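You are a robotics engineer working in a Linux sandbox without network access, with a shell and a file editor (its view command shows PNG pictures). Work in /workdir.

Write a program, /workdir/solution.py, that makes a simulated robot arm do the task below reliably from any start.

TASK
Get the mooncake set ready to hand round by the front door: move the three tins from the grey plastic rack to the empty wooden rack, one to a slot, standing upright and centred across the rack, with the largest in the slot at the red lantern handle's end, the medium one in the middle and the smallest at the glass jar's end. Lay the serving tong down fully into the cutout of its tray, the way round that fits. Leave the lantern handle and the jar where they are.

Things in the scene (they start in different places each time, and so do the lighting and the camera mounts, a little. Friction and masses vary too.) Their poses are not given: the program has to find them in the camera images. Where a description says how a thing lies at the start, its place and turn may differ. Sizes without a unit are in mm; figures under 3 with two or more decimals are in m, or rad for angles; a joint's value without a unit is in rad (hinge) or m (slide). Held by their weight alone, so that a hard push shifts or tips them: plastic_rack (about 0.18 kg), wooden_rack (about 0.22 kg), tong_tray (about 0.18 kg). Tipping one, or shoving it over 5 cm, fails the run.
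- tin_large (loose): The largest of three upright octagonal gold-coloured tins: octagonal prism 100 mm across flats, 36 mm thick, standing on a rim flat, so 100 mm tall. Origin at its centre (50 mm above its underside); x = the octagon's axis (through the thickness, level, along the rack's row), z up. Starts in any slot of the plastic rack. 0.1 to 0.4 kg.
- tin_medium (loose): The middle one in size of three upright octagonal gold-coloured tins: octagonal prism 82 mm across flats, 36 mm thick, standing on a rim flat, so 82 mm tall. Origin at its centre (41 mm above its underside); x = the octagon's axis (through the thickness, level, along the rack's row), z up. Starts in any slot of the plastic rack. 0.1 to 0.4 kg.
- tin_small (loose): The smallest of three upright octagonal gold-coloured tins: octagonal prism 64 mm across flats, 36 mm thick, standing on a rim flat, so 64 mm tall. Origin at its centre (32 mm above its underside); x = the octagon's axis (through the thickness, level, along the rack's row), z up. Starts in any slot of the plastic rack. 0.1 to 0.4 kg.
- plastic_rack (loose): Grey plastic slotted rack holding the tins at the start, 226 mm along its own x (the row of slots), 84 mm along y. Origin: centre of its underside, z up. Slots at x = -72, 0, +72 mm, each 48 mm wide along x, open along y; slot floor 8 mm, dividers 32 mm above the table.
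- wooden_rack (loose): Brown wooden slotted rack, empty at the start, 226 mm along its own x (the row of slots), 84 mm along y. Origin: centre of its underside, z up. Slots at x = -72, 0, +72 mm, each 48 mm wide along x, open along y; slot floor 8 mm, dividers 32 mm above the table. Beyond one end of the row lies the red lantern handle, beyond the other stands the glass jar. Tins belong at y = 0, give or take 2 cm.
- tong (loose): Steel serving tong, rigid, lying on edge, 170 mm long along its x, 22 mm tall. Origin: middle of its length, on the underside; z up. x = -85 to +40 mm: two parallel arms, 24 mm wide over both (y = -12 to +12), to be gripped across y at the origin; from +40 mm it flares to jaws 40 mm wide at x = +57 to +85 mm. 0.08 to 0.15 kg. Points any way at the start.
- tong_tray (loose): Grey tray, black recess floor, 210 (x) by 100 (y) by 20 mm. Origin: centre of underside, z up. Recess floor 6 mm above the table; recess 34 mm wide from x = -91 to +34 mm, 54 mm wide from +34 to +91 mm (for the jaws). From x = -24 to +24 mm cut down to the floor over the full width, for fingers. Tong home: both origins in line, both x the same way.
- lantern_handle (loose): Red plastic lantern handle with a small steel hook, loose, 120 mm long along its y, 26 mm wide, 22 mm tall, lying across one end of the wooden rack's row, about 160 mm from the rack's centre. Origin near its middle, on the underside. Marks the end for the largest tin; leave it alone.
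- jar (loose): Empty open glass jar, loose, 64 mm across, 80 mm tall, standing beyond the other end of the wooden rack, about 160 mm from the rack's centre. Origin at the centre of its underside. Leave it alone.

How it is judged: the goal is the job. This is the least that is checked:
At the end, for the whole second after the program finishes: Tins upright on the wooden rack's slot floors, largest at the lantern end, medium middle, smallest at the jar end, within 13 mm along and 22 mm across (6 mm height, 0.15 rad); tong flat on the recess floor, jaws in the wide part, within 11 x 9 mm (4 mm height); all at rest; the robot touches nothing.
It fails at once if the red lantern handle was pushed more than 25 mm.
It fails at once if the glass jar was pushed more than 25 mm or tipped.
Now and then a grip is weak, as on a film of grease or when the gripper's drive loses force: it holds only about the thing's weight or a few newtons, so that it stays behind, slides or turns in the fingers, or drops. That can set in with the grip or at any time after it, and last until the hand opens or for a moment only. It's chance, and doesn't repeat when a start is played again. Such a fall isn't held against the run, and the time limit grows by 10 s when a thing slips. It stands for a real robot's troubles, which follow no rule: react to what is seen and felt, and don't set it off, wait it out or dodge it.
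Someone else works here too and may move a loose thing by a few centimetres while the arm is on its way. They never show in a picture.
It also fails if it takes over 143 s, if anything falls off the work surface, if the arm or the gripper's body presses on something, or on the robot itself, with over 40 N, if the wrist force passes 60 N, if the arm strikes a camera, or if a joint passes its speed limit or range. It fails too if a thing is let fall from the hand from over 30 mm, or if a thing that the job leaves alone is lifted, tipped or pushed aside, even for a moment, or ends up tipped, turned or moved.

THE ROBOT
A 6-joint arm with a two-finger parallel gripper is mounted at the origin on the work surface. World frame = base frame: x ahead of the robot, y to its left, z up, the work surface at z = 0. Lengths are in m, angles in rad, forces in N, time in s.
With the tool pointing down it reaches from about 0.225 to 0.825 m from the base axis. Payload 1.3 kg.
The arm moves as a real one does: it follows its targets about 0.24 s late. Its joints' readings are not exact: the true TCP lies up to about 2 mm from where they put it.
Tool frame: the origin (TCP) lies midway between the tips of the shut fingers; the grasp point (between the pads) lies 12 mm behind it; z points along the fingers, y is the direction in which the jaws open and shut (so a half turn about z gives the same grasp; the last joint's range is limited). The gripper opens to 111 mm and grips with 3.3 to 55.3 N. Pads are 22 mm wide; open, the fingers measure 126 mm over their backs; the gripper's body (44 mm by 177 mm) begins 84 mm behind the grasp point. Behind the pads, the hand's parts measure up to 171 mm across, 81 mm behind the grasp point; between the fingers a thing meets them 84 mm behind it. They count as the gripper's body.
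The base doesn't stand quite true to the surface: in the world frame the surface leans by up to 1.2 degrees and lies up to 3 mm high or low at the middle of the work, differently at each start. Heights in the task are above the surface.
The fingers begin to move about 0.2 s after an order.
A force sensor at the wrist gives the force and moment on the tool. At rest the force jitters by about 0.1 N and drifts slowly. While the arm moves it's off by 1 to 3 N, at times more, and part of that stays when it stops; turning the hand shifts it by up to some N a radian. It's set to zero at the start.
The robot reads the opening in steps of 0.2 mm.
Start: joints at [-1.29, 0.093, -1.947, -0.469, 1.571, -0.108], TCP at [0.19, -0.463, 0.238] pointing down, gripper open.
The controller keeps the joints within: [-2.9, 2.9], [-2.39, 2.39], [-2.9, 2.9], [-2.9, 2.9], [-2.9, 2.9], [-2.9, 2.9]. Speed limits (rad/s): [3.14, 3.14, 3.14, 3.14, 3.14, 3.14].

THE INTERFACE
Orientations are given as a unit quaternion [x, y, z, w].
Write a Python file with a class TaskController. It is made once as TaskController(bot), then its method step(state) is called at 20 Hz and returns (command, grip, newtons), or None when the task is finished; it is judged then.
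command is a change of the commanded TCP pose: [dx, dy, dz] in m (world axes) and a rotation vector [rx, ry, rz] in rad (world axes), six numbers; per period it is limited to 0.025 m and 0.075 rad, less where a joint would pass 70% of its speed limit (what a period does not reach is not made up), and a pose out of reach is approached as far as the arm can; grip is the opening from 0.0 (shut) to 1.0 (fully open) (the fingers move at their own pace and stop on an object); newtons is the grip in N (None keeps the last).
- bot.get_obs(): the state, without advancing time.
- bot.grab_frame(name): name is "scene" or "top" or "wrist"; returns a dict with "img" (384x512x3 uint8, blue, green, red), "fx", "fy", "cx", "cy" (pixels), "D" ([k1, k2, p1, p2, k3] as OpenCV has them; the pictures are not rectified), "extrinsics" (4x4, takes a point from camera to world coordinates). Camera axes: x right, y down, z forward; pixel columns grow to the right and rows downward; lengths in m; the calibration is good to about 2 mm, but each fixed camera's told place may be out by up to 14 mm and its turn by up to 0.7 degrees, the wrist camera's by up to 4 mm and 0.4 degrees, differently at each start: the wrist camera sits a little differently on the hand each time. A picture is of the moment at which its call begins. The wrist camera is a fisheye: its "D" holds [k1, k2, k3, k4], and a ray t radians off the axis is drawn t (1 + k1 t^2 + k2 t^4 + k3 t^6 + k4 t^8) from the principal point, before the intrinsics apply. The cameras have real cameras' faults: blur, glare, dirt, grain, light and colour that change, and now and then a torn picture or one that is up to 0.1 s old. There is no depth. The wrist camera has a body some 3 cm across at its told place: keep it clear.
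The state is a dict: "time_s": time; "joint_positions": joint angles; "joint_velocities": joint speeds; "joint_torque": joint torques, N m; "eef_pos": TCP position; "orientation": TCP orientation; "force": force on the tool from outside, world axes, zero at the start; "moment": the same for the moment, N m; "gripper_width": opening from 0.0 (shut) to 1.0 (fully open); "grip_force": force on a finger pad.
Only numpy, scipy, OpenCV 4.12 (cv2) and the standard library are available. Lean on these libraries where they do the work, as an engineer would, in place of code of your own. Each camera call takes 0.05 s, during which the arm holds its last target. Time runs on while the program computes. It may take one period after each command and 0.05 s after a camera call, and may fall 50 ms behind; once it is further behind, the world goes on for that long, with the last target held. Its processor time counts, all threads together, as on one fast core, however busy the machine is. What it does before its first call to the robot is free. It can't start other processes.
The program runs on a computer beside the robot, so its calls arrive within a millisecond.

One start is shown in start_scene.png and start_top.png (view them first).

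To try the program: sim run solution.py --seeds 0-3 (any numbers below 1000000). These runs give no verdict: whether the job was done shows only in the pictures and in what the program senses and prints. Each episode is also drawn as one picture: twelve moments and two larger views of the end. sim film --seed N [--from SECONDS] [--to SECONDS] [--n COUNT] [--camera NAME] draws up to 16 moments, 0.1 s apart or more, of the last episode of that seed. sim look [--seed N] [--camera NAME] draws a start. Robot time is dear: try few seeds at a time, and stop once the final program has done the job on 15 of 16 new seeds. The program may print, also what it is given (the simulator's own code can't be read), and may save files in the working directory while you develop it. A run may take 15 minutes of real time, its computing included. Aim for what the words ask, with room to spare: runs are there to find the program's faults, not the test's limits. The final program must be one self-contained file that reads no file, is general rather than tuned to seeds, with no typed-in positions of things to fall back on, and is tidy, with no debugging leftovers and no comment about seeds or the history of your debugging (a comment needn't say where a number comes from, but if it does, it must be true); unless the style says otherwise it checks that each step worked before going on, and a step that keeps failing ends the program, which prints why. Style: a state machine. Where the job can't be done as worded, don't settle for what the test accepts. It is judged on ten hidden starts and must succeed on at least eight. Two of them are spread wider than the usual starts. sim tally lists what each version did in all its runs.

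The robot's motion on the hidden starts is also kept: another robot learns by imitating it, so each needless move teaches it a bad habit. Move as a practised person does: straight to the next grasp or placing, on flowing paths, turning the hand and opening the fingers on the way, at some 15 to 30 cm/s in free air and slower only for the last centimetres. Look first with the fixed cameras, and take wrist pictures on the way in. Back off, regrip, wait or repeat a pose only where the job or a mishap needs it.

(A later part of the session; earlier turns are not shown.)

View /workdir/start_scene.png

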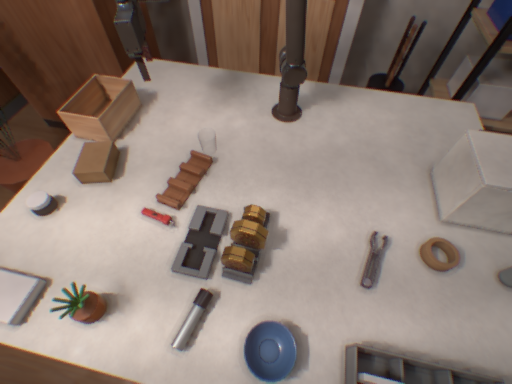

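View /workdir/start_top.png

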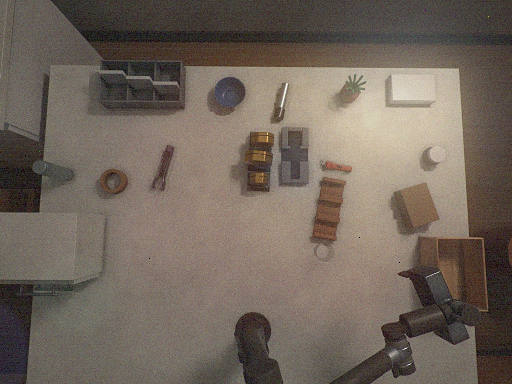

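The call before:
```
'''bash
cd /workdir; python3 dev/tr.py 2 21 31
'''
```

```text
21.04 REACH [494.3 -80.9 105.  -96.8] [486.  -88.7  62.7 -99.8] tr [-2.4 -3.3  8.4] F [-0.8  0.3 -0.4] w57.9 g0 4ms
21.09 REACH [495.4 -74.4 108.3 -94.9] [486.9 -88.8  70.1 -99.8] tr [-2.9 -3.1  8.1] F [-0.1 -0.1  0.1] w57.9 g0 5ms
21.14 REACH [496.8 -66.3 110.9 -92.4] [488.  -89.3  77.6 -99.5] tr [-3.2 -3.1  7.9] F [-0.5 -1.   0.3] w58.1 g0 5ms
21.19 REACH [498.5 -56.6 112.9 -89.5] [488.7 -89.2  84.2 -99.1] tr [-3.5 -3.3  7.7] F [-0.8 -0.5  0.3] w58.1 g0 5ms
21.24 REACH [500.2 -46.9 114.3 -86.5] [489.3 -88.4  89.8 -98.3] tr [-3.8 -3.7  7.4] F [-0.7  0.1 -0. ] w58.1 g0 3ms
21.29 REACH [501.9 -37.2 115.4 -83.6] [490.2 -86.9  94.9 -97.1] tr [-4.1 -4.4  7.1] F [-0.3 -0.6  0.2] w58.1 g0 4ms
21.34 REACH [503.6 -27.5 116.1 -80.6] [492.  -82.   99.6 -95.4] tr [-4.3 -5.   6.9] F [-0.2 -0.7  0.6] w58.1 g0 5ms
21.39 REACH [505.3 -17.8 116.6 -77.7] [494.4 -72.5 103.2 -93.2] tr [-4.3 -5.1  6.7] F [-0.  -0.5  0. ] w58.1 g0 4ms
21.44 REACH [506.9  -8.1 116.9 -74.7] [496.4 -63.1 106.  -90.8] tr [-4.3 -4.9  6.5] F [-0.3 -0.7  0.2] w58.1 g0 4ms
21.49 REACH [508.6   1.6 116.9 -71.8] [498.2 -54.4 108.2 -88.2] tr [-4.2 -4.8  6.2] F [ 0.1 -0.8 -0.2] w55.0 g0 3ms
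21.54 REACH [510.3  11.4 116.9 -68.9] [500.1 -45.  110.1 -85.5] tr [-4.2 -4.6  6. ] F [-0.3 -0.7 -0.3] w53.0 g0 3ms
21.59 REACH [512.   21.1 116.9 -65.9] [501.9 -35.5 111.5 -82.8] tr [-4.2 -4.5  5.8] F [-0.6 -1.1  0.1] w52.4 g0 4ms
21.64 REACH [513.7  30.8 116.9 -63. ] [503.8 -25.8 112.5 -80. ] tr [-4.1 -4.3  5.6] F [-0.8 -0.2 -0.1] w52.1 g0 4ms
21.69 REACH [515.4  40.5 116.9 -60. ] [505.4 -16.  113.5 -77.1] tr [-4.1 -4.1  5.5] F [-0.7 -0.7  0.8] w52.1 g0 4ms
21.74 REACH [517.   50.2 116.9 -57.1] [507.3  -6.1 114.8 -74.2] tr [-4.  -3.9  5.5] F [-0.1 -0.3  0.6] w52.1 g0 4ms
21.79 REACH [518.7  59.9 116.9 -54.1] [509.3   4.  116.4 -71.3] tr [-4.  -3.7  5.6] F [-0.2 -0.8 -0.4] w51.9 g0 4ms
21.84 REACH [520.4  69.6 116.9 -51.2] [511.2  14.3 118.1 -68.3] tr [-3.9 -3.3  5.9] F [ 0.8 -1.1 -0.3] w51.9 g0 4ms
21.89 REACH [522.1  79.3 116.9 -48.2] [513.3  24.7 119.6 -65.3] tr [-3.7 -2.9  6.4] F [ 0.8 -0.5  1.3] w51.9 g0 4ms
21.94 REACH [523.8  89.  116.9 -45.3] [515.   33.8 120.2 -62.5] tr [-3.5 -2.6  6.8] F [ 0.1 -1.1  0.6] w51.9 g0 4ms
21.99 REACH [525.5  98.7 116.9 -42.3] [516.6  42.9 120.3 -59.6] tr [-3.4 -2.4  7.2] F [ 0.8 -0.9 -0.1] w51.9 g0 3ms
22.04 REACH [527.1 108.4 116.9 -39.4] [518.1  52.6 120.3 -56.7] tr [-3.3 -2.2  7.5] F [ 0.1 -0.1  0.6] w51.9 g0 4ms
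22.09 REACH [528.8 118.2 116.9 -36.5] [519.8  62.  120.2 -53.8] tr [-3.3 -2.   7.8] F [ 0.5 -0.5  0.7] w51.9 g0 4ms
22.14 REACH [530.5 127.9 116.9 -33.5] [521.4  71.2 120.  -50.9] tr [-3.2 -1.9  8. ] F [-0.2 -0.4  1.1] w51.9 g0 4ms
22.19 REACH [532.2 137.6 116.9 -30.6] [522.9  80.7 119.7 -48. ] tr [-3.1 -1.8  8.2] F [0.1 0.  0.6] w51.9 g0 4ms
22.24 REACH [533.9 147.3 116.9 -27.6] [524.5  90.  119.4 -45.1] tr [-3.1 -1.7  8.4] F [ 0.2 -0.8 -0.4] w51.9 g0 4ms
22.29 REACH [535.5 157.  116.9 -24.7] [526.2  99.4 119.1 -42.2] tr [-3.  -1.7  8.6] F [-0.2 -0.2  0.1] w51.9 g0 5ms
22.34 REACH [537.2 166.7 116.9 -21.7] [527.8 108.9 118.9 -39.3] tr [-2.9 -1.7  8.7] F [0.5 0.3 0.5] w51.9 g0 4ms
22.39 REACH [538.9 176.4 116.9 -18.8] [529.5 118.3 118.6 -36.4] tr [-2.9 -1.7  8.8] F [ 0.6 -0.4  0.6] w51.9 g0 4ms
22.44 REACH [540.6 186.1 116.9 -15.8] [531.1 127.9 118.4 -33.4] tr [-2.8 -1.7  8.9] F [-0.6  0.1  0.1] w51.9 g0 3ms
22.49 REACH [542.3 195.8 116.9 -12.9] [532.8 137.5 118.2 -30.5] tr [-2.8 -1.7  9. ] F [ 0.   0.6 -0.2] w51.9 g0 3ms
22.54 REACH [544.  205.5 116.9  -9.9] [534.4 147.  118.  -27.6] tr [-2.7 -1.7  9.1] F [ 0.1 -0.1  0. ] w51.9 g0 5ms
22.59 REACH [545.6 215.3 116.9  -7. ] [536.1 156.7 117.9 -24.7] tr [-2.7 -1.7  9.1] F [ 0.4 -0.5  0.1] w51.9 g0 4ms
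22.64 REACH [547.3 225.  116.9  -4.1] [537.8 166.3 117.8 -21.7] tr [-2.6 -1.7  9.2] F [0.4 0.  0.8] w51.9 g0 3ms
22.69 REACH [549.  234.7 116.9  -1.1] [539.4 175.9 117.6 -18.8] tr [-2.6 -1.7  9.2] F [ 0.1  0.6 -0.1] w51.9 g0 4ms
22.74 REACH [550.7 244.2 114.7   1.8] [541.1 185.6 117.5 -15.9] tr [-2.5 -1.8  9.3] F [-0.1 -0.   0.3] w51.9 g0 4ms
22.79 REACH [552.2 253.  111.3   4.5] [542.8 195.3 117.4 -12.9] tr [-2.5 -1.8  9.3] F [-0.7  0.   0.6] w51.9 g0 3ms
      22.84 fit REACH tong [ 571.4  308.6    0.4 -156.9] q 0.31 71ms
22.84 REACH [556.3 265.  104.9   8.5] [544.5 205.  117.3 -10. ] tr [-2.4 -1.8  9.3] F [-0.1  0.8 -0. ] w51.9 g0 92ms
22.94 REACH [558.6 271.4 100.1  10.6] [547.8 224.  115.9  -4.3] tr [-2.3 -2.   9.2] F [ 0.2  1.  -0.3] w51.9 g0 4ms
      22.99 fit REACH tong [ 570.9  307.1    2.7 -156.9] q 0.33 84ms
22.99 REACH [562.5 282.7  90.5  14.6] [549.  231.9 114.4  -1.9] tr [-2.4 -2.2  9.2] F [-1.1  0.3 -0. ] w51.9 g0 103ms
23.09 REACH [564.  287.1  85.5  16.1] [552.8 247.2 109.6   2.9] tr [-2.2 -2.5  8.9] F [0.  1.3 0. ] w51.9 g0 5ms
      23.14 fit REACH tong [ 570.7  306.3    4.3 -157. ] q 0.34 20ms
23.14 REACH [566.7 294.8  75.5  18.8] [554.2 253.7 106.6   5.1] tr [-2.2 -2.7  8.9] F [-0.7  0.4  1.2] w51.9 g0 38ms
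23.24 REACH [567.6 297.5  70.8  19.8] [557.4 266.2  98.1   9.3] tr [-2.4 -3.1  8.4] F [ 0.2  0.8 -0.3] w51.9 g0 4ms
      23.29 fit REACH tong [ 570.8  305.6    6.1 -156.9] q 0.29 24ms
23.29 REACH [569.1 301.7  62.1  21.4] [558.5 271.6  93.6  11.2] tr [-2.6 -3.4  8.2] F [-1.1  0.7  0.2] w51.9 g0 40ms
23.39 REACH [569.6 303.   58.3  21.8] [562.1 281.7  84.7  14.5] tr [-2.8 -3.7  7.9] F [0.1 1.8 0.1] w51.9 g0 4ms
      23.44 fit REACH tong [ 570.6  305.5    3.7 -157. ] q 0.30 19ms
23.44 REACH [570.2 304.5  51.5  22.5] [563.1 285.7  80.2  15.9] tr [-3.  -4.   7.8] F [-0.4  1.   0.5] w51.9 g0 37ms
23.54 REACH [570.4 304.9  48.9  22.7] [565.6 292.5  71.4  18.2] tr [-3.1 -4.4  7.7] F [-0.1  1.3  0.1] w51.9 g0 4ms
      23.59 fit REACH tong [ 571.2  305.7    3.2 -157. ] q 0.33 20ms
23.59 REACH [570.6 305.4  44.6  22.9] [566.6 295.4  67.3  19.1] tr [-3.2 -4.5  7.7] F [0.2 1.  0.5] w51.9 g0 37ms
23.69 REACH [570.7 305.5  43.3  23. ] [568.9 299.9  59.7  20.6] tr [-3.1 -4.6  7.6] F [0.  1.  0.5] w51.9 g0 4ms
      23.74 fit REACH tong [ 570.6  305.3    3.  -157.1] q 0.32 20ms
23.74 REACH [570.6 305.5  31.1  23. ] [569.4 301.5  56.2  21.1] tr [-3.1 -4.6  7.6] F [-0.   1.2  0.2] w51.9 g0 40ms
23.84 REACH [570.6 305.5  26.5  23. ] [570.4 303.9  50.4  21.9] tr [-3.  -4.5  7.5] F [-0.1  0.7  0.4] w51.9 g0 5ms
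      23.89 fit REACH tong [ 570.3  305.     2.5 -157.2] q 0.31 20ms
23.89 REACH [570.6 305.4  18.5  22.9] [570.9 304.8  48.   22.2] tr [-2.9 -4.4  7.4] F [-0.4  1.   0.7] w51.9 g0 37ms
23.99 REACH [570.6 305.3  15.8  22.9] [571.5 306.   40.   22.5] tr [-2.6 -4.1  7. ] F [-0.7  0.8 -0.1] w51.9 g0 4ms
24.04 REACH [570.6 305.3  13.6  22.9] [571.7 306.3  35.7  22.6] tr [-2.5 -4.   7. ] F [-0.6  0.5 -0.4] w51.9 g0 4ms
24.09 REACH [570.6 305.3  11.9  22.9] [572.6 306.9  32.4  22.7] tr [-2.3 -3.8  6.9] F [-0.1  1.2  0.5] w51.9 g0 4ms
24.14 REACH [570.6 305.3  10.5  22.9] [572.9 307.   28.5  22.8] tr [-2.  -3.7  7. ] F [0.2 1.3 0.5] w51.9 g0 3ms
24.19 REACH [570.6 305.3   9.5  22.9] [573.1 307.   24.9  22.8] tr [-1.7 -3.5  7.2] F [-0.1  0.6  0.1] w51.9 g0 4ms
24.24 REACH [570.6 305.3   8.8  22.9] [573.5 307.1  22.3  22.8] tr [-1.4 -3.3  7.4] F [-0.1  1.1  0.5] w51.9 g0 3ms
24.29 REACH [570.6 305.3   8.3  22.9] [573.2 307.   19.7  22.8] tr [-1.2 -3.2  7.7] F [-0.4  1.1  0.3] w51.9 g0 3ms
24.34 REACH [570.6 305.3   7.9  22.9] [572.4 306.6  16.9  22.9] tr [-1.1 -3.1  7.8] F [-0.6  0.7  0.1] w51.9 g0 3ms
24.39 GRIP [570.6 305.3   7.7  22.9] [571.6 306.3  14.6  22.9] tr [-1.1 -3.1  7.9] F [-0.3  0.9  0. ] w51.9 g0 5ms
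24.44 GRIP [570.6 305.3   7.5  22.9] [571.1 306.   12.9  22.9] tr [-1.1 -3.1  7.9] F [-0.3  0.9 -0.1] w51.9 g0 3ms
24.49 GRIP [570.6 305.3   7.4  22.9] [570.7 305.8  11.5  22.9] tr [-1.1 -3.1  7.9] F [-0.1  0.8  0.3] w51.9 g0 2ms
24.54 GRIP [570.6 305.3   7.4  22.9] [570.3 305.6  10.4  22.9] tr [-1.1 -3.1  7.9] F [-0.2  0.8  0.5] w51.9 g0 3ms
24.59 GRIP [570.6 305.3   7.3  22.9] [570.  305.5   9.6  22.9] tr [-1.1 -3.1  7.9] F [-0.   0.9  0.2] w51.9 g0 2ms
24.64 GRIP [570.6 305.3   7.3  22.9] [569.8 305.4   9.   22.9] tr [-1.1 -3.1  7.9] F [-0.1  0.8  0.3] w48.5 g0 3ms
24.69 GRIP [570.6 305.3   7.3  22.9] [569.7 305.3   8.5  22.9] tr [-1.1 -3.1  7.9] F [-0.2  0.8  0.2] w42.2 g0 2ms
24.74 GRIP [570.6 305.3   7.2  22.9] [569.6 305.3   8.2  22.9] tr [-1.1 -3.1  7.9] F [-0.3  0.9  0.2] w34.8 g0 2ms
24.79 GRIP [570.6 305.3   7.2  22.9] [569.5 305.2   7.9  22.9] tr [-1.1 -3.1  7.9] F [-0.3  0.9  0.2] w27.0 g0 2ms
24.84 CARRY [570.6 305.3   9.7  22.9] [569.6 305.1   7.9  22.9] tr [-1.1 -3.1  7.9] F [-0.7  0.9  0.6] w23.9 g22 9ms
24.89 CARRY [570.6 305.3  14.7  22.9] [569.7 305.2   7.9  22.9] tr [-1.3 -3.1  7.9] F [-0.4  0.5  1.5] w23.9 g22 7ms
24.94 CARRY [570.6 305.3  22.2  22.9] [569.7 305.2   7.9  22.9] tr [-1.4 -3.1  8. ] F [-0.1  0.8  0.7] w23.9 g22 7ms
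24.99 CARRY [570.2 304.7  29.9  23.5] [569.7 305.2   7.9  22.9] tr [-1.5 -3.1  8.1] F [-0.3  0.8  0.9] w23.9 g22 7ms
25.04 CARRY [569.3 303.5  36.5  24.8] [569.6 305.2   7.9  22.9] tr [-1.6 -3.2  8. ] F [0.2 1.2 1.2] w23.9 g22 7ms
25.09 CARRY [568.1 301.7  42.   26.7] [568.1 304.5   8.   22.9] tr [-1.9 -3.3  7.6] F [-0.1  0.7 -0.3] w23.9 g22 7ms
25.14 CARRY [566.5 299.3  46.6  29.2] [566.4 303.9   9.8  23.2] tr [-2.4 -3.4  7. ] F [-0.1  1.5 -2.5] w23.9 g22 7ms
25.19 CARRY [564.4 296.3  50.2  32.3] [565.9 303.7  14.5  23.7] tr [-3.  -3.6  6.4] F [-0.1  1.1 -2.6] w23.9 g22 7ms
25.24 CARRY [561.9 292.7  53.1  36. ] [566.7 303.9  21.8  24.6] tr [-3.2 -3.6  6.1] F [ 0.3  0.7 -1.4] w23.9 g22 7ms
25.29 CARRY [559.5 289.1  55.3  39.7] [567.  304.1  29.3  25.9] tr [-3.4 -3.5  6.2] F [ 0.   1.7 -0.9] w23.9 g22 7ms
25.34 CARRY [557.  285.5  57.   43.5] [566.1 303.2  35.1  27.7] tr [-3.5 -3.3  6.3] F [-0.6  0.7 -1.4] w23.9 g22 8ms
25.39 CARRY [554.6 281.9  58.1  47.2] [564.7 301.2  39.8  29.9] tr [-3.7 -3.2  6.3] F [-0.5  1.3 -1.2] w23.9 g22 7ms
25.44 CARRY [552.1 278.2  59.   51. ] [563.2 298.7  43.9  32.5] tr [-3.8 -3.1  6.2] F [-0.4  1.  -1.3] w23.9 g22 6ms
25.49 CARRY [549.6 274.6  59.6  54.7] [561.5 295.8  47.5  35.4] tr [-4.  -3.   6.2] F [-1.   0.9 -0.2] w23.9 g22 7ms
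25.54 CARRY [547.2 271.   59.9  58.4] [559.6 292.6  50.4  38.5] tr [-4.1 -2.9  6.1] F [-0.8  1.1 -0.8] w23.9 g22 7ms
25.59 CARRY [544.7 267.4  60.2  62.2] [557.4 289.1  52.5  41.7] tr [-4.2 -2.9  6. ] F [-0.7  1.4 -0.4] w23.9 g22 7ms
25.64 CARRY [542.2 263.8  60.4  65.9] [554.9 285.4  54.   45.2] tr [-4.4 -2.9  5.9] F [-0.3  1.6 -0.3] w23.9 g22 7ms
25.69 CARRY [539.8 260.2  60.5  69.6] [552.2 281.6  54.9  48.7] tr [-4.6 -3.   5.7] F [-0.5  1.2 -0. ] w23.9 g22 6ms
25.74 CARRY [537.3 256.6  60.6  73.4] [549.8 278.   55.8  52.3] tr [-4.8 -3.   5.5] F [-0.4  1.1 -0.3] w23.9 g22 6ms
25.79 CARRY [534.8 253.   60.6  77.1] [547.7 274.4  56.8  55.9] tr [-5.  -3.   5.3] F [-0.9  1.1 -1. ] w23.9 g22 6ms
25.84 CARRY [532.4 249.4  60.6  80.9] [545.5 270.8  57.6  59.6] tr [-5.1 -3.1  5.2] F [-1.   1.2 -1. ] w23.9 g22 7ms
25.89 CARRY [529.9 245.8  60.6  84.6] [543.2 267.2  58.1  63.3] tr [-5.2 -3.1  5.1] F [-0.4  0.9 -1.4] w23.9 g22 5ms
25.94 CARRY [527.4 242.2  60.7  88.3] [540.9 263.6  58.6  67.1] tr [-5.3 -3.1  5. ] F [-1.2  0.8 -1.1] w23.9 g22 5ms
25.99 CARRY [525.  238.6  60.7  92.1] [538.7 260.   59.   70.8] tr [-5.4 -3.2  4.9] F [-0.6  0.8 -1.5] w23.9 g22 6ms
26.04 CARRY [522.5 235.   60.7  95.8] [536.4 256.4  59.3  74.4] tr [-5.4 -3.2  4.8] F [-1.5  1.4 -0.9] w23.9 g22 4ms
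26.09 CARRY [520.1 231.4  60.7  99.5] [534.1 252.7  59.6  78. ] tr [-5.5 -3.2  4.8] F [-1.1  0.7 -0.4] w23.9 g22 6ms
26.14 CARRY [517.6 227.8  60.7 103.3] [531.8 249.   59.9  81.7] tr [-5.5 -3.3  4.8] F [-1.4  1.3 -1.3] w23.9 g22 5ms
26.19 CARRY [515.1 224.1  60.7 107. ] [529.6 245.3  60.1  85.3] tr [-5.5 -3.4  4.7] F [-1.3  1.  -1.4] w23.9 g22 6ms
26.24 CARRY [512.7 220.5  60.7 110.8] [527.3 241.5  60.2  88.9] tr [-5.5 -3.5  4.7] F [-1.6  1.  -1.1] w23.9 g22 6ms
26.29 CARRY [510.2 216.9  60.7 114.5] [525.  237.7  60.4  92.6] tr [-5.5 -3.6  4.7] F [-1.4  0.9 -1.6] w23.9 g22 6ms
      26.34 fit CARRY tong [464.2 155.9   2.3  -8.1] q 0.40 67ms
26.34 CARRY [507.  212.7  61.5 118.5] [522.7 233.9  60.5  96.2] tr [-5.5 -3.7  4.7] F [-1.1  1.1 -1.1] w23.9 g22 104ms
26.44 CARRY [504.1 208.7  62.  122.2] [518.1 226.5  60.7 103.3] tr [-5.3 -4.   4.8] F [-1.1  0.6 -0.8] w23.9 g22 5ms
      26.49 fit CARRY tong [464.1 155.3   2.   -8.4] q 0.41 67ms
26.49 CARRY [501.  204.4  62.3 126.2] [516.3 223.   60.8 106.4] tr [-5.2 -4.1  4.8] F [-1.2  1.1 -0.8] w23.9 g22 97ms
26.59 CARRY [498.1 200.4  62.4 129.9] [512.  217.1  61.4 112.3] tr [-5.1 -4.4  4.9] F [-1.4  0.6 -1.1] w23.9 g22 4ms
      26.64 fit CARRY tong [464.3 155.3   1.9  -8.1] q 0.41 12ms
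26.64 CARRY [494.9 196.1  62.5 133.9] [510.1 214.5  61.7 115. ] tr [-5.  -4.5  4.9] F [-0.9  0.7 -1. ] w23.9 g22 48ms
26.74 CARRY [492.  192.1  62.6 137.6] [505.7 209.1  62.2 120.5] tr [-5.  -4.6  5. ] F [-1.6  0.5 -0.9] w23.9 g22 5ms
      26.79 fit CARRY tong [464.3 155.3   1.9  -8. ] q 0.39 11ms
26.79 CARRY [488.9 187.8  62.6 141.6] [503.8 206.5  62.4 123.1] tr [-4.9 -4.6  5.1] F [-1.1  0.2 -0.2] w23.9 g22 45ms
26.89 CARRY [486.  183.8  62.6 145.3] [499.5 201.2  62.7 128.4] tr [-4.9 -4.8  5.2] F [-1.2  0.3 -1.2] w23.9 g22 5ms
      26.94 fit CARRY tong [464.4 155.3   2.1  -7.9] q 0.38 8ms
26.94 CARRY [482.9 179.5  62.6 149.3] [497.6 198.5  62.8 130.9] tr [-4.8 -4.7  5.2] F [-1.7  0.5 -1.5] w23.9 g22 43ms
27.04 CARRY [480.5 176.2  62.7 152.4] [493.3 193.3  63.  136.2] tr [-4.8 -4.8  5.3] F [-1.7  0.7 -1. ] w23.9 g22 4ms
      27.09 fit CARRY tong [464.3 155.3   2.3  -7.8] q 0.38 12ms
27.09 CARRY [477.4 171.9  62.7 156.4] [491.4 190.6  63.  138.7] tr [-4.7 -4.7  5.3] F [-1.3  0.7 -1.5] w23.9 g22 44ms
27.19 CARRY [475.6 169.3  62.7 158.9] [487.3 185.4  63.1 143.8] tr [-4.7 -4.7  5.4] F [-1.3 -0.1 -1.5] w23.9 g22 4ms
      27.24 fit CARRY tong [464.4 155.2   2.   -7.9] q 0.40 11ms
27.24 CARRY [472.5 165.1  62.7 162.9] [485.5 182.9  63.  146.2] tr [-4.6 -4.6  5.4] F [-1.1  0.3 -2. ] w23.9 g22 44ms
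27.34 CARRY [471.1 163.2  62.7 164.6] [481.7 178.1  63.1 151. ] tr [-4.6 -4.5  5.5] F [-1.9  0.3 -1. ] w23.9 g22 4ms
      27.39 fit CARRY tong [464.4 155.3   2.4  -7.9] q 0.40 8ms
27.39 CARRY [468.8 160.   60.5 167.6] [480.  175.8  63.1 153.2] tr [-4.6 -4.4  5.5] F [-1.6  0.2 -1.2] w23.9 g22 43ms
27.49 CARRY [468.  158.9  58.3 168.6] [476.5 171.5  63.1 157.6] tr [-4.6 -4.2  5.6] F [-0.9  0.  -1.4] w23.9 g22 4ms
      27.54 fit CARRY tong [464.3 155.3   2.6  -8. ] q 0.41 7ms
27.54 CARRY [466.7 157.   53.8 170.3] [475.1 169.5  63.1 159.5] tr [-4.5 -4.   5.6] F [-1.3  0.1 -1. ] w23.9 g22 46ms
27.64 CARRY [466.3 156.5  51.6 170.8] [472.4 165.8  61.8 163.1] tr [-4.4 -3.7  5.5] F [-1.3 -0.2 -1.1] w23.9 g22 4ms
      27.69 fit CARRY tong [464.3 155.2   3.   -8. ] q 0.42 11ms
27.69 CARRY [465.7 155.7  47.6 171.6] [471.2 164.1  60.8 164.5] tr [-4.4 -3.6  5.5] F [-1.3  0.  -1.2] w23.9 g22 47ms
27.79 CARRY [465.6 155.5  46.2 171.7] [470.  161.6  59.9 167. ] tr [-4.1 -3.3  6.1] F [-1.1 -0.3 -1. ] w23.9 g22 4ms
      27.84 fit CARRY tong [464.3 155.2   3.3  -8.1] q 0.41 7ms
27.84 CARRY [465.4 155.2  43.7 171.9] [469.7 160.6  59.6 168. ] tr [-3.9 -3.1  6.6] F [-2.1 -0.3 -0.9] w23.9 g22 43ms
27.94 CARRY [465.3 155.1  41.5 171.9] [469.  159.3  56.8 169.3] tr [-3.4 -2.8  7.6] F [-1.4  0.3 -1. ] w23.9 g22 5ms
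      27.99 fit CARRY tong [464.3 155.1   3.5  -8.2] q 0.43 7ms
27.99 CARRY [465.3 155.1  38.3 171.9] [468.2 158.8  54.6 169.6] tr [-3.3 -2.6  8. ] F [-1.2 -0.  -0.9] w23.9 g22 41ms
28.09 CARRY [465.3 155.   37.5 171.9] [467.5 157.4  49.8 170.2] tr [-3.1 -2.4  8.2] F [-1.4 -0.  -0.9] w23.9 g22 5ms
      28.14 fit CARRY tong [464.3 155.1   3.5  -8.3] q 0.43 11ms
28.14 CARRY [465.3 155.   36.5 171.9] [467.1 156.5  47.3 170.3] tr [-3.  -2.4  8.3] F [-1.5 -0.5 -0.9] w23.9 g22 42ms
28.24 CARRY [465.3 155.   36.3 171.9] [466.6 155.4  42.7 170.6] tr [-2.8 -2.5  8.2] F [-1.  -0.2 -0.9] w23.9 g22 4ms
      28.29 fit CARRY tong [464.4 155.3   3.2  -8.3] q 0.44 12ms
28.29 SET_D [465.3 155.   30.3 171.8] [466.3 154.9  40.9 170.6] tr [-2.8 -2.6  8.1] F [-1.4 -0.4 -1. ] w23.9 g22 43ms
28.39 SET_D [465.3 155.   27.3 171.7] [466.1 154.4  38.4 170.8] tr [-2.8 -2.6  8.1] F [-1.2 -0.2 -0.7] w23.9 g22 3ms
28.44 SET_D [465.3 155.   24.3 171.7] [466.2 154.3  37.5 170.9] tr [-2.8 -2.6  8.1] F [-1.2 -0.1 -0.7] w23.9 g22 3ms
28.49 SET_D [465.3 155.   21.6 171.7] [466.4 154.4  36.  170.9] tr [-2.8 -2.6  8.1] F [-1.1  0.3 -0.5] w23.9 g22 3ms
28.54 SET_D [465.3 155.   19.4 171.7] [466.2 154.2  33.6 170.9] tr [-2.8 -2.6  8.1] F [-1.1  0.1 -0.6] w23.9 g22 3ms
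28.59 SET_D [465.3 155.   17.5 171.7] [465.9 154.1  30.8 171. ] tr [-2.8 -2.6  8.1] F [-1.3 -0.2 -1.2] w23.9 g22 3ms
28.64 SET_D [465.3 155.   16.  171.7] [465.8 154.1  28.2 171. ] tr [-2.8 -2.6  8.1] F [-0.9 -0.2 -0.8] w23.9 g22 3ms
28.69 SET_D [465.3 155.   15.  171.7] [465.8 154.   25.6 171. ] tr [-2.8 -2.6  8.1] F [-0.9 -0.2 -0.9] w23.9 g22 3ms
28.74 SET_D [465.3 155.   14.2 171.7] [465.7 154.1  23.1 171. ] tr [-2.8 -2.6  8.1] F [-1.   0.1 -0.8] w23.9 g22 3ms
28.79 SET_D [465.3 155.   13.5 171.7] [465.7 154.   20.9 171. ] tr [-2.8 -2.6  8.1] F [-1.1  0.  -0.7] w23.9 g22 3ms
28.84 SET_D [465.3 155.   12.7 171.7] [465.7 154.   19.1 171. ] tr [-2.8 -2.6  8.1] F [-1.1 -0.1 -0.7] w23.9 g22 3ms
28.89 SET_D [465.3 155.   12.  171.7] [465.7 154.   17.5 171. ] tr [-2.8 -2.6  8.1] F [-1.3  0.1 -1.1] w23.9 g22 3ms
28.94 SET_D [465.3 155.   11.2 171.7] [465.7 154.   16.2 171. ] tr [-2.8 -2.6  8.1] F [-1.4  0.  -0.9] w23.9 g22 3ms
28.99 SET_D [465.3 155.   10.5 171.7] [465.8 154.1  15.1 171. ] tr [-2.8 -2.6  8.1] F [-1.2  0.  -0.6] w23.9 g22 3ms
29.04 SET_D [465.3 155.    9.7 171.7] [465.8 154.1  14.1 171. ] tr [-2.8 -2.6  8.1] F [-1.3 -0.3 -0.8] w23.9 g22 4ms
29.09 SET_D [465.3 155.    9.  171.7] [465.8 154.   13.2 171. ] tr [-2.8 -2.6  8.1] F [-1.3 -0.3 -1. ] w23.9 g22 3ms
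29.14 SET_D [465.3 155.    8.2 171.7] [465.9 154.   12.4 171. ] tr [-2.8 -2.6  8.1] F [-1.6 -0.4 -0.3] w23.9 g22 2ms
29.19 SET_D [465.3 155.    7.5 171.7] [466.4 154.1  12.1 171. ] tr [-2.8 -2.6  8.1] F [-1.6 -0.5  1. ] w23.9 g22 2ms
29.24 RELEA [465.3 155.   12.  171.7] [467.  154.2  12.  171. ] tr [-2.8 -2.6  8.1] F [-2.4 -0.7  3.3] w23.9 g22 2ms
29.29 RELEA [465.3 155.   12.  171.7] [467.7 154.5  11.9 171. ] tr [-2.8 -2.6  8.1] F [-2.8 -0.7  5.7] w23.9 g22 1ms
29.34 RELEA [465.3 155.   12.  171.7] [468.1 154.6  11.9 171. ] tr [-2.8 -2.6  8.1] F [-2.8 -0.7  7.1] w23.9 g22 1ms
29.39 RELEA [465.3 155.   12.  171.7] [468.1 154.6  11.9 171. ] tr [-2.8 -2.6  8.1] F [-2.6 -0.6  6.5] w23.9 g22 1ms
29.44 RELEA [465.3 155.   12.  171.7] [468.1 154.6  11.9 171. ] tr [-2.8 -2.6  8.1] F [-2.6 -0.6  6.7] w23.9 g22 1ms
      29.49 fit CHECK tong [465.2 154.2   9.1  -9.2] q 0.36 67ms
29.49 CHECK [465.3 155.   22.  171.7] [466.4 154.2  10.2 170.9] tr [-2.8 -2.6  8.1] F [-0.8 -0.1 -0.4] w27.3 g0 80ms
29.59 CHECK [465.3 155.   29.5 171.7] [466.1 154.2  10.3 170.9] tr [-2.6 -2.8  7.8] F [-0.5  0.4  1.1] w41.2 g0 1ms
      29.64 fit CHECK tong [465.3 154.2   9.7  -9.2] q 0.36 56ms
29.64 LEAVE [465.3 155.   42.2 171.7] [464.5 153.4   9.1 170.9] tr [-2.7 -3.   7.5] F [-1.1 -0.6 -0.2] w47.8 g0 71ms
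29.74 LEAVE [465.3 155.   46.6 171.7] [463.2 153.5  13.3 171. ] tr [-3.3 -3.3  7.1] F [-1.5  0.3  0.2] w51.4 g0 2ms
29.79 LEAVE [465.3 155.   50.3 171.7] [462.7 153.2  17.4 171. ] tr [-3.6 -3.5  6.9] F [-1.2 -0.4 -0.3] w51.8 g0 2ms
29.84 LEAVE [465.3 155.   53.3 171.7] [461.4 153.   21.9 171.1] tr [-4.1 -3.7  6.9] F [-2.1 -0.6 -1.1] w51.9 g0 2ms
29.89 LEAVE [465.3 155.   55.7 171.7] [461.9 153.2  27.9 171.1] tr [-4.4 -3.8  6.8] F [-2.  -0.4 -0.1] w51.9 g0 2ms
29.94 LEAVE [465.3 155.   57.5 171.7] [462.8 153.2  33.7 171.2] tr [-4.6 -4.   6.7] F [-1.5 -1.  -0.1] w51.9 g0 2ms
29.99 LEAVE [465.3 155.   58.8 171.7] [463.1 153.5  38.7 171.2] tr [-4.7 -4.1  6.6] F [-1.6 -0.7 -0.1] w51.9 g0 2ms
30.04 LEAVE [465.3 155.   59.8 171.7] [463.9 153.6  43.3 171.3] tr [-4.7 -4.2  6.5] F [-1.4 -0.5 -0.1] w51.9 g0 2ms
30.09 LEAVE [465.3 155.   60.4 171.7] [464.9 153.8  47.6 171.3] tr [-4.6 -4.3  6.5] F [-1.3 -0.5 -0.3] w51.9 g0 2ms
30.14 LEAVE [465.3 155.   60.9 171.7] [465.6 154.   51.1 171.4] tr [-4.5 -4.3  6.6] F [-1.7  0.1  0.4] w51.9 g0 3ms
30.19 DONE [465.3 155.   60.9 171.7] [466.2 154.   54.  171.4] tr [-4.3 -4.4  6.6] F [-1.6 -0.2 -0. ] w51.9 g0 0ms
```

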